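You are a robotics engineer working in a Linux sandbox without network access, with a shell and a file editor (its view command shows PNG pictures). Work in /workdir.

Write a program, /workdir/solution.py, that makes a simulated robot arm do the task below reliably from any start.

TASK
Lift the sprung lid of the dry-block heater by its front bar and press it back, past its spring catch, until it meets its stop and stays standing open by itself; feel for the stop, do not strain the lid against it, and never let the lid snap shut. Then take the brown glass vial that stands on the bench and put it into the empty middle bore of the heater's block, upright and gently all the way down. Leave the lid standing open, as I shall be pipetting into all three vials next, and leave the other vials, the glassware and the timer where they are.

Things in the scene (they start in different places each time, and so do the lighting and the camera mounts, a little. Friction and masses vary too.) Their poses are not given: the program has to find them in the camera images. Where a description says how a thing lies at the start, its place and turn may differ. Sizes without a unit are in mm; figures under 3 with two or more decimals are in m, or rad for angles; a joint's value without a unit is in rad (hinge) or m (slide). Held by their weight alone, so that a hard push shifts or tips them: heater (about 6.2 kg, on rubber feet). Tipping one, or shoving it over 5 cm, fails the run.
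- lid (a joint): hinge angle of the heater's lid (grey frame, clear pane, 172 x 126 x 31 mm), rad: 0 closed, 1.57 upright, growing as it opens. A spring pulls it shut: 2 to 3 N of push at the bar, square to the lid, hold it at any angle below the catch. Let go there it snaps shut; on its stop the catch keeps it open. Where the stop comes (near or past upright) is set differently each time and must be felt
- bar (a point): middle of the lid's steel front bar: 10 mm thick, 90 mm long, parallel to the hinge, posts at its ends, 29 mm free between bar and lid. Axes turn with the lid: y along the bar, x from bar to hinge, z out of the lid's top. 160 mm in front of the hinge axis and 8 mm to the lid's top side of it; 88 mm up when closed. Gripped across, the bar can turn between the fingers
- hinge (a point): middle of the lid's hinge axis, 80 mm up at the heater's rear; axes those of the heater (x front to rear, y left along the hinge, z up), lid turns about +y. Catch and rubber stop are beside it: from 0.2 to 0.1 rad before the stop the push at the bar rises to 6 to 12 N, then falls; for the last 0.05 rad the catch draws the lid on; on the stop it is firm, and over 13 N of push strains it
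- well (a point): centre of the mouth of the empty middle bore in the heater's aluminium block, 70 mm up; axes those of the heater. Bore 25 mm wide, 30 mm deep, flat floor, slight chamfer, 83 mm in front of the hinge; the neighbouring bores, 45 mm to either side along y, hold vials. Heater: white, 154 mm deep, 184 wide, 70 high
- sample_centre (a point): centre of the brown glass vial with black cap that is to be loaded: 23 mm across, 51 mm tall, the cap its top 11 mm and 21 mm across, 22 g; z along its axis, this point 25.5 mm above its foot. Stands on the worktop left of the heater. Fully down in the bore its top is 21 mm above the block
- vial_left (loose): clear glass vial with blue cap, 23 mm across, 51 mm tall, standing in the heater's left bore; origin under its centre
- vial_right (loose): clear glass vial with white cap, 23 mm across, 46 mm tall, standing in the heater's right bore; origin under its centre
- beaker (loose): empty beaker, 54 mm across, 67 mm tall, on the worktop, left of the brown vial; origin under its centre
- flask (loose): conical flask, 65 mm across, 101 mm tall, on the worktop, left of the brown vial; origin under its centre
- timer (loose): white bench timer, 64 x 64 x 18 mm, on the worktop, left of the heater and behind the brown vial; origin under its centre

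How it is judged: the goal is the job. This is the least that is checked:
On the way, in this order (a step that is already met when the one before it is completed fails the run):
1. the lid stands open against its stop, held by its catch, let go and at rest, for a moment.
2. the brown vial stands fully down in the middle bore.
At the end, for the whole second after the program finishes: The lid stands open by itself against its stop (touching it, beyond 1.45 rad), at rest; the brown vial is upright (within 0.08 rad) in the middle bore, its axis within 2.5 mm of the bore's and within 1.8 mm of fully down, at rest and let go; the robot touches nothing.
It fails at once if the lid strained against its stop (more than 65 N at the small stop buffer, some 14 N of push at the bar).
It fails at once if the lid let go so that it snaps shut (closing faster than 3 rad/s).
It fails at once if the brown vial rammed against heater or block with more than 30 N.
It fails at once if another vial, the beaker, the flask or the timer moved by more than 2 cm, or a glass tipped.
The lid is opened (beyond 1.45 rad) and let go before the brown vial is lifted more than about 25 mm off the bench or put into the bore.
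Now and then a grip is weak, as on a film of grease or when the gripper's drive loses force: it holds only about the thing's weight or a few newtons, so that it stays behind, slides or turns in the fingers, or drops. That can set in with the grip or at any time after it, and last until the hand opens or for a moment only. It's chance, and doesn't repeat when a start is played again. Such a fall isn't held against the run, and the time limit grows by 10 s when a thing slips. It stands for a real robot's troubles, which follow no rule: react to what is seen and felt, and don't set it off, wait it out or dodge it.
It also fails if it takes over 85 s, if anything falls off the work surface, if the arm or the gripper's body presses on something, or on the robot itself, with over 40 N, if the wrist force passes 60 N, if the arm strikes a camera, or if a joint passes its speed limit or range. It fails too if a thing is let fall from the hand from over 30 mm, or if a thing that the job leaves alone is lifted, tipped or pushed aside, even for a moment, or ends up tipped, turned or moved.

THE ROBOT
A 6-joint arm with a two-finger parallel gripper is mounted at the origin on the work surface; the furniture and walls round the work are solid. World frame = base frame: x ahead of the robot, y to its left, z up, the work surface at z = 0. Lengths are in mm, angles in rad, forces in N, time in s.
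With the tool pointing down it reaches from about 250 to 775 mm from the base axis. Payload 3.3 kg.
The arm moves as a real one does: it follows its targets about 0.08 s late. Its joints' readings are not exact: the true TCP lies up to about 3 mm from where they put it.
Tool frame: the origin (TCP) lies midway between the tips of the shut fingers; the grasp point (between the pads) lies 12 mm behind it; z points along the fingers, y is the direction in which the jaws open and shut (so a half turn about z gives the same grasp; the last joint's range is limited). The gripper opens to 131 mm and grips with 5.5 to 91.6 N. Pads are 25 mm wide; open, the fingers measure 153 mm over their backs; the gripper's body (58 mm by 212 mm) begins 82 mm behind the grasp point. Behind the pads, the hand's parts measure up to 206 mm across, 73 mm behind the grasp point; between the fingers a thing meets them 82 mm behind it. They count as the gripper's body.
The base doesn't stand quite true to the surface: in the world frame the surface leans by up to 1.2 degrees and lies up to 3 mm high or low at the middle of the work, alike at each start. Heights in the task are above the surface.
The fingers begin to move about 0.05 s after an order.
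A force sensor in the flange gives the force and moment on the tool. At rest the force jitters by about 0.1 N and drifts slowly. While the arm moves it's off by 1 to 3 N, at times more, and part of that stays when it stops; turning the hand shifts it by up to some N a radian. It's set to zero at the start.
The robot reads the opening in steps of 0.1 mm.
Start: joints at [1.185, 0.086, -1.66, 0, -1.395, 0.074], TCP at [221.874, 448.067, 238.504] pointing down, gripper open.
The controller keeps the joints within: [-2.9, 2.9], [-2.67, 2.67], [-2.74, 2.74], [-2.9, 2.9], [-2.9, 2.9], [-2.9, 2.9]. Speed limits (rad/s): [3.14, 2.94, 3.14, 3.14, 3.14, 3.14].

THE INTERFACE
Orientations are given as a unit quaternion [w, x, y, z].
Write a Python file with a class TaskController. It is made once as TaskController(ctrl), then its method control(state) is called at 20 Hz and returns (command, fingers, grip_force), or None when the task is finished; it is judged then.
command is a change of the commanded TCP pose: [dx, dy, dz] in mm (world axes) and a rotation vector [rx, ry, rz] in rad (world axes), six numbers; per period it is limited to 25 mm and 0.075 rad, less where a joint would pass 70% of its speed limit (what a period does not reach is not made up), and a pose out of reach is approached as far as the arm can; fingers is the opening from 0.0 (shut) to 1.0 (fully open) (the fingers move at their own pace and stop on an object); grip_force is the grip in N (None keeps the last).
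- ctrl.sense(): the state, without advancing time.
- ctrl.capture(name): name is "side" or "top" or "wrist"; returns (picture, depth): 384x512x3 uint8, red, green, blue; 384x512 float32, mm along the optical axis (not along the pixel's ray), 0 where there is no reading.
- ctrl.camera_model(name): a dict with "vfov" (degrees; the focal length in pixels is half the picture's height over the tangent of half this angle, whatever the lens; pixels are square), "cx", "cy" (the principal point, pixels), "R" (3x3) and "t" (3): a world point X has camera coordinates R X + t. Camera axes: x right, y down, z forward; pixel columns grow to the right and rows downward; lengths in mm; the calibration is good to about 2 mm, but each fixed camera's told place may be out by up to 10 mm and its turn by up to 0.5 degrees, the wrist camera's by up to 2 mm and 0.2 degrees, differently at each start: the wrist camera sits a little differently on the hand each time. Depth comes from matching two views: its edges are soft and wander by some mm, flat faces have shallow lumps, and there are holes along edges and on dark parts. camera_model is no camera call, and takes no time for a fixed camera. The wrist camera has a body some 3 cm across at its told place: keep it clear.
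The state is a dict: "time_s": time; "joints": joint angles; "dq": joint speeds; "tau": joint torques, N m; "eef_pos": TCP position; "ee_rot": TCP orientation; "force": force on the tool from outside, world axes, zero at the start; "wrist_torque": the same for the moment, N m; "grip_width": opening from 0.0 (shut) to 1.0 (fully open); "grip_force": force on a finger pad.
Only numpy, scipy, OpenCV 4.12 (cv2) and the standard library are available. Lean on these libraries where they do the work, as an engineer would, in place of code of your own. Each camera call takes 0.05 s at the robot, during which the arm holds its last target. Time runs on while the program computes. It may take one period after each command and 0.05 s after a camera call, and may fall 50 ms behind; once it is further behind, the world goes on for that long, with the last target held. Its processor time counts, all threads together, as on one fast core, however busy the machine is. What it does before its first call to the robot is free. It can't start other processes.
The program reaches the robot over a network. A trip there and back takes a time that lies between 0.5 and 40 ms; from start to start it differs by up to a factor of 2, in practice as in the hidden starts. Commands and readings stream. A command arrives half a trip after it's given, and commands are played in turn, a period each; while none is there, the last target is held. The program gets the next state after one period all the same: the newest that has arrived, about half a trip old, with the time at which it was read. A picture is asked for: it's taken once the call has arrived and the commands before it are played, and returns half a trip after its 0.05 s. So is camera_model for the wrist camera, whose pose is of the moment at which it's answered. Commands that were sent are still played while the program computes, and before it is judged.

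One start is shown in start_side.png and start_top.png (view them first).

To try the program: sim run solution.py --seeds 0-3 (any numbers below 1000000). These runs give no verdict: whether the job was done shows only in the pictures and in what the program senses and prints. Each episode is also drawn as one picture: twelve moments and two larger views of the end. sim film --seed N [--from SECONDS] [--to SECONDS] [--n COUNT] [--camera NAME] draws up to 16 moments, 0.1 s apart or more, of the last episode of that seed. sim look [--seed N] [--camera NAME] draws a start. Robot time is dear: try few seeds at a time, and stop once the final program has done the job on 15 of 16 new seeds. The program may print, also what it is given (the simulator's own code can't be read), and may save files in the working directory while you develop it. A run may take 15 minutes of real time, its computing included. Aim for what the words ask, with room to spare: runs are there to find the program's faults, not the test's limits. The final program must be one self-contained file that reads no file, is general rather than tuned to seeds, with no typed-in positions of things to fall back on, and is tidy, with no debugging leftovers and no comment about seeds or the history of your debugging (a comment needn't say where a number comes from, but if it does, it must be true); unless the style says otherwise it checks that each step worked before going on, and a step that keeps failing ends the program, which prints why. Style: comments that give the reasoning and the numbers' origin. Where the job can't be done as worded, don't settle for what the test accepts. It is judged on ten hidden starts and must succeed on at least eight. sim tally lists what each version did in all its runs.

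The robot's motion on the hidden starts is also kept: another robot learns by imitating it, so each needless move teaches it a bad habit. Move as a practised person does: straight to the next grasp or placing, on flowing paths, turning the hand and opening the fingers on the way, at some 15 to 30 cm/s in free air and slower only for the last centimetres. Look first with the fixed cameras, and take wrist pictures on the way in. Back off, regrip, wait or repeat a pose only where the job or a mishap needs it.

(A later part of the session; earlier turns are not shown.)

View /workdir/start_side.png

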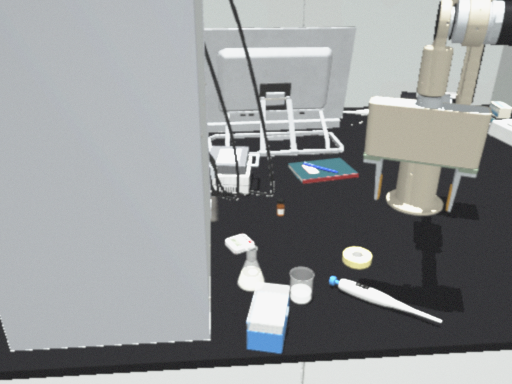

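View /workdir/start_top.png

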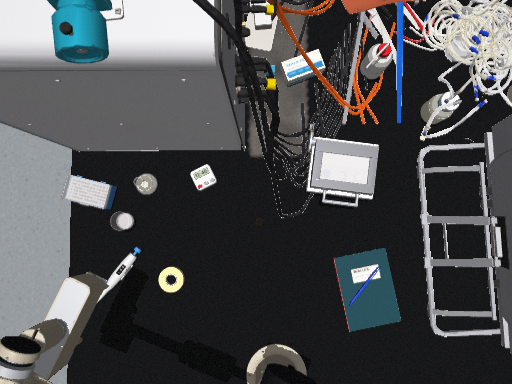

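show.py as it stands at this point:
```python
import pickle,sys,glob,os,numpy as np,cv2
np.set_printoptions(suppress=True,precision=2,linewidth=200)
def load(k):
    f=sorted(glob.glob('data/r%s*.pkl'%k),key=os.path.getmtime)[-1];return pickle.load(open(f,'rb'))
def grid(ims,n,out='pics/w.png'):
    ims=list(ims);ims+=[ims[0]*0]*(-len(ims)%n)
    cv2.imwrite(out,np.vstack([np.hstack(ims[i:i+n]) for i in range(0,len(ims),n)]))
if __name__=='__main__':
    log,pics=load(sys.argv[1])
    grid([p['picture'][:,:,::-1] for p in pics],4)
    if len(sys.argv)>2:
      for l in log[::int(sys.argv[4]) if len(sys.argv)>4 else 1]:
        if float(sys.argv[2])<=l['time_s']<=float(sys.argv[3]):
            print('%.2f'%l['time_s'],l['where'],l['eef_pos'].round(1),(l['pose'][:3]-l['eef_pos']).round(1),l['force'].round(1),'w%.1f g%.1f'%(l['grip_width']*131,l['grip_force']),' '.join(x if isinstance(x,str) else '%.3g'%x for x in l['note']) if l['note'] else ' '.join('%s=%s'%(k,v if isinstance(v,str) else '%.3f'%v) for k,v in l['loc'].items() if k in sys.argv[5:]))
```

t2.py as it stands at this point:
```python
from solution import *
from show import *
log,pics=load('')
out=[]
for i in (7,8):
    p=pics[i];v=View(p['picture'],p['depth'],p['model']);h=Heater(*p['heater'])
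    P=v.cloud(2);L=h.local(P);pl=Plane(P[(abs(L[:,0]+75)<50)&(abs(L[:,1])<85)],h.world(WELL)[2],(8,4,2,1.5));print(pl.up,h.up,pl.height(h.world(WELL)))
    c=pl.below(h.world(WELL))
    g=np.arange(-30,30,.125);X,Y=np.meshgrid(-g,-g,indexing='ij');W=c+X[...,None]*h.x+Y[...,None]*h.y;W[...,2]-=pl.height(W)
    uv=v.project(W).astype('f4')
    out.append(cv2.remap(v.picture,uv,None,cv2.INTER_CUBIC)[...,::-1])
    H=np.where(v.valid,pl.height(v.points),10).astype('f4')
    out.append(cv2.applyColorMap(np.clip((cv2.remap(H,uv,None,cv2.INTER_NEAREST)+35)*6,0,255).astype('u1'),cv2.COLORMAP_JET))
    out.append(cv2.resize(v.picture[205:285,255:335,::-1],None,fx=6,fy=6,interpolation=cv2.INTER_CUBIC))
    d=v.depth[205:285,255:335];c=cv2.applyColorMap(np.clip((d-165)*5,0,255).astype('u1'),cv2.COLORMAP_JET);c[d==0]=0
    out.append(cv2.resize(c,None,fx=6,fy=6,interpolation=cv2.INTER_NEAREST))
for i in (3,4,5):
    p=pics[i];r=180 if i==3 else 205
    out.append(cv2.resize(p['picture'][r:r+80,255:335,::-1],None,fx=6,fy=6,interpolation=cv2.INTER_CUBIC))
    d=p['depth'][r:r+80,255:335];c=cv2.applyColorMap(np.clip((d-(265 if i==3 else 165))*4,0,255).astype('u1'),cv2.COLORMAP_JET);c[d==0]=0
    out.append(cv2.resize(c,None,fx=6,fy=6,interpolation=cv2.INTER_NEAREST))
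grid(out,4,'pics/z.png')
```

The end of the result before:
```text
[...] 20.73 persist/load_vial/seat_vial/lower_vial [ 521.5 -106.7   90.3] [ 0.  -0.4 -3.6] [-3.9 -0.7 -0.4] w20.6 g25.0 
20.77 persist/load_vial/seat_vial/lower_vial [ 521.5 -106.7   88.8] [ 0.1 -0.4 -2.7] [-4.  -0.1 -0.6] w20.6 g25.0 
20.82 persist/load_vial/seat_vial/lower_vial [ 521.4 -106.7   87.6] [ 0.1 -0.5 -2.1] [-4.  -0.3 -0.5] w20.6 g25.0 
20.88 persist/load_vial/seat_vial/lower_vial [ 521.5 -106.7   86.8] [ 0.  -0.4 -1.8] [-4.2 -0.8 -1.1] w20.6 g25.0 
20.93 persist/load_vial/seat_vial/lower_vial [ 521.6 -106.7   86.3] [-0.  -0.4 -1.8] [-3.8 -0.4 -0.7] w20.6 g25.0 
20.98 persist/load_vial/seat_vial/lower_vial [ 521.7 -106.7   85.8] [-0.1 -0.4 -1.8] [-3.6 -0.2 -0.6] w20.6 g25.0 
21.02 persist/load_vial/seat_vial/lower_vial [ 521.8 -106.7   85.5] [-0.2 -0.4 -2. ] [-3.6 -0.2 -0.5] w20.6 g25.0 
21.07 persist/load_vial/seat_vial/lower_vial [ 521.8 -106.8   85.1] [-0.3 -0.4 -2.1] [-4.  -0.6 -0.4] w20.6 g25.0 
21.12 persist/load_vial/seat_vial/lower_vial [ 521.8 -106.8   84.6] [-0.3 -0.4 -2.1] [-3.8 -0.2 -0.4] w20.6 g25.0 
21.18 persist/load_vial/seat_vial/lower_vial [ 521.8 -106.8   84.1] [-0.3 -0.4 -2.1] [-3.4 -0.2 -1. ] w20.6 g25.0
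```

View /workdir/pics/film_13_1.png

```bash
cd /workdir; python3 show.py '' 21.1 23 | cut -c1-140; cat > prof.py <<'E'
from show import *
log,pics=load(sys.argv[1])
t=np.array([l['time_s'] for l in log]);P=np.array([l['eef_pos'] for l in log]);v=np.linalg.norm(np.diff(P,axis=0),axis=1)/np.diff(t)
im=np.full((900,1600,3),255,'u1');k=1500/t[-1]
cv2.polylines(im,[np.c_[t[1:]*k+40,380-v].astype(int)],False,(0,0,0))
for y in(0,150,300): cv2.line(im,(0,380-y),(1600,380-y),(200,200,200))
for s in range(int(t[-1])+1): cv2.putText(im,str(s),(int(s*k+40),395),0,.4,(0,0,0))
for p in pics: cv2.circle(im,(int(p['t']*k+40),20),3,(0,0,255),-1)
cv2.polylines(im,[np.c_[500-P[:,1],1080-P[:,0]*.95].astype(int)],False,(255,0,0))
cv2.polylines(im,[np.c_[1250-P[:,1]*.8,880-P[:,2]].astype(int)],False,(0,120,0))
cv2.imwrite('pics/z.png',im);print('cpu',[(round(l['time_s'],1),round(l['cpu'],3)) for l in log if l['cpu']>.03])
E
python3 prof.py ''
```

View /workdir/pics/z.png

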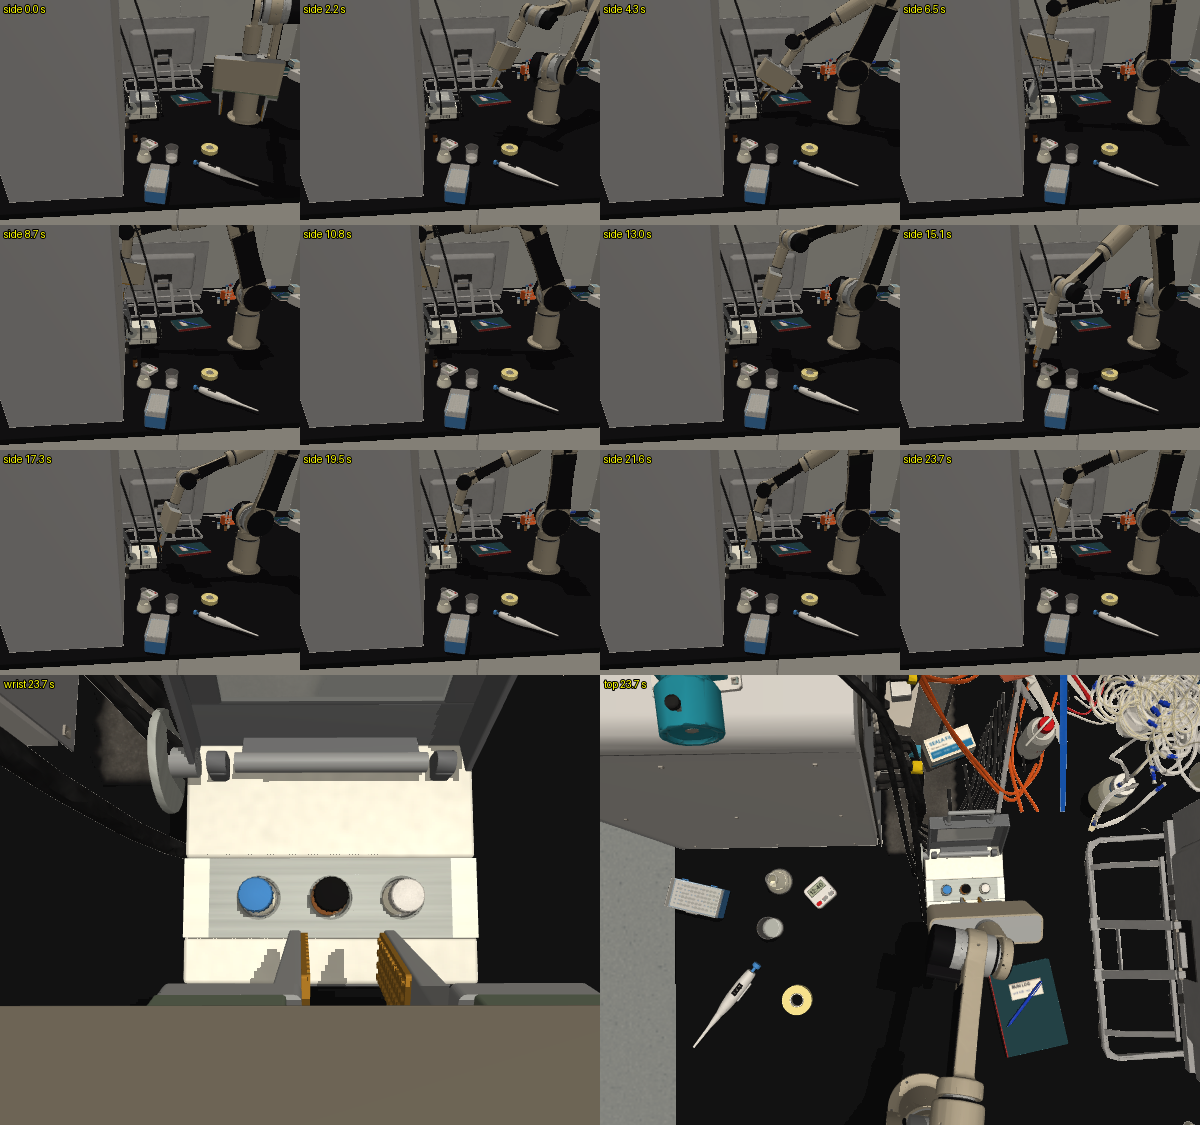

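```text
21.12 persist/load_vial/seat_vial/lower_vial [ 521.8 -106.8   84.6] [-0.3 -0.4 -2.1] [-3.8 -0.2 -0.4] w20.6 g25.0 
21.18 persist/load_vial/seat_vial/lower_vial [ 521.8 -106.8   84.1] [-0.3 -0.4 -2.1] [-3.4 -0.2 -1. ] w20.6 g25.0 
21.23 persist/load_vial/open/hold [ 522.2 -106.8   83.8] [-0.6 -0.3 -1.9] [-3.5  0.   4.1] w20.6 g25.0 
21.27 persist/load_vial/open/hold [ 522.6 -106.9   83.8] [-1.1 -0.2 -1.8] [-5.   1.3  9.4] w20.6 g25.0 
21.32 persist/load_vial/open/hold [ 522.8 -106.9   83.7] [-1.3 -0.2 -1.7] [-2.7 -0.5  2.8] w21.5 g1.6 
21.38 persist/load_vial/open/hold [ 522.4 -106.9   83.1] [-0.8 -0.3 -1.1] [-4.6 -0.6 -1. ] w27.2 g0.0 
21.43 persist/load_vial/move [ 522.  -106.8   82.6] [-0.4 -0.3  0.6] [-3.9 -0.2 -0.5] w29.7 g0.0 
21.48 persist/load_vial/move [ 521.8 -106.7   82.3] [-0.2 -0.4  3. ] [-3.8  0.1 -0.2] w30.6 g0.0 
21.52 persist/load_vial/move [ 521.7 -106.8   82.3] [-0.2 -0.4  7. ] [-3.6 -0.   0.1] w30.8 g0.0 
21.57 persist/load_vial/move [ 521.7 -106.7   82.3] [-0.4 -0.4 12.6] [-3.9 -0.1 -0.1] w31.0 g0.0 
21.62 persist/load_vial/move [ 520.7 -106.5   82.3] [-0.6 -0.7 19.6] [-3.4 -1.  -1.6] w31.0 g0.0 
21.68 persist/load_vial/move [ 518.5 -105.9   83.7] [-1.  -1.3 26.5] [-4.  -0.  -2.2] w31.0 g0.0 
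21.73 persist/load_vial/move [ 517.2 -105.3   88.3] [-3.8 -1.9 30.2] [-3.9 -1.3 -0.9] w31.0 g0.0 
21.77 persist/load_vial/move [ 516.7 -104.9   95.9] [-7.8 -2.4 29.8] [-2.5 -0.4 -1.7] w31.0 g0.0 
21.82 persist/load_vial/move [ 515.6 -104.6  105. ] [-10.8  -2.7  26.2] [-2.7 -0.2  0.7] w31.0 g0.0 
21.88 persist/load_vial/move [ 513.1 -104.6  114.4] [-11.6  -2.8  20.9] [-3.7 -1.1 -1. ] w31.0 g0.0 
21.93 persist/load_vial/move [ 510.8 -104.8  124. ] [-11.9  -2.7  14.4] [-3.9 -0.9 -0.4] w31.0 g0.0 
21.98 persist/load_vial/move [ 508.4 -105.1  132.1] [-11.6  -2.4   8.8] [-4.1 -1.2  0.2] w31.0 g0.0 
22.02 persist/load_vial/move [ 505.4 -105.3  137.6] [-10.3  -2.2   5.1] [-3.8 -0.2  0.4] w31.0 g0.0 
22.07 persist/load_vial/move [ 502.2 -105.5  140.9] [-8.3 -2.   3.2] [-3.1 -0.1  0.3] w31.0 g0.0 
22.12 persist/load_vial/move [ 499.1 -105.8  142.7] [-6.2 -1.7  2.6] [-3.7 -0.  -1. ] w31.0 g0.0 
22.18 persist/load_vial/move [ 496.7 -106.   143.8] [-4.3 -1.5  2. ] [-3.9  0.3 -1. ] w31.0 g0.0 
22.23 persist/load_vial/move [ 494.9 -106.3  144.7] [-2.9 -1.2  1.7] [-3.2 -0.4 -0.5] w31.0 g0.0 
22.27 persist/load_vial/move [ 493.6 -106.5  145.4] [-2.1 -1.   1.5] [-3.2 -0.5 -0.2] w31.0 g0.0 
22.32  [ 492.9 -106.8  145.9] [-1.3 -0.8  0.9] [-3.6 -0.  -0.8] w31.0 g0.0 
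cpu [(0.0, 0.136)]
```

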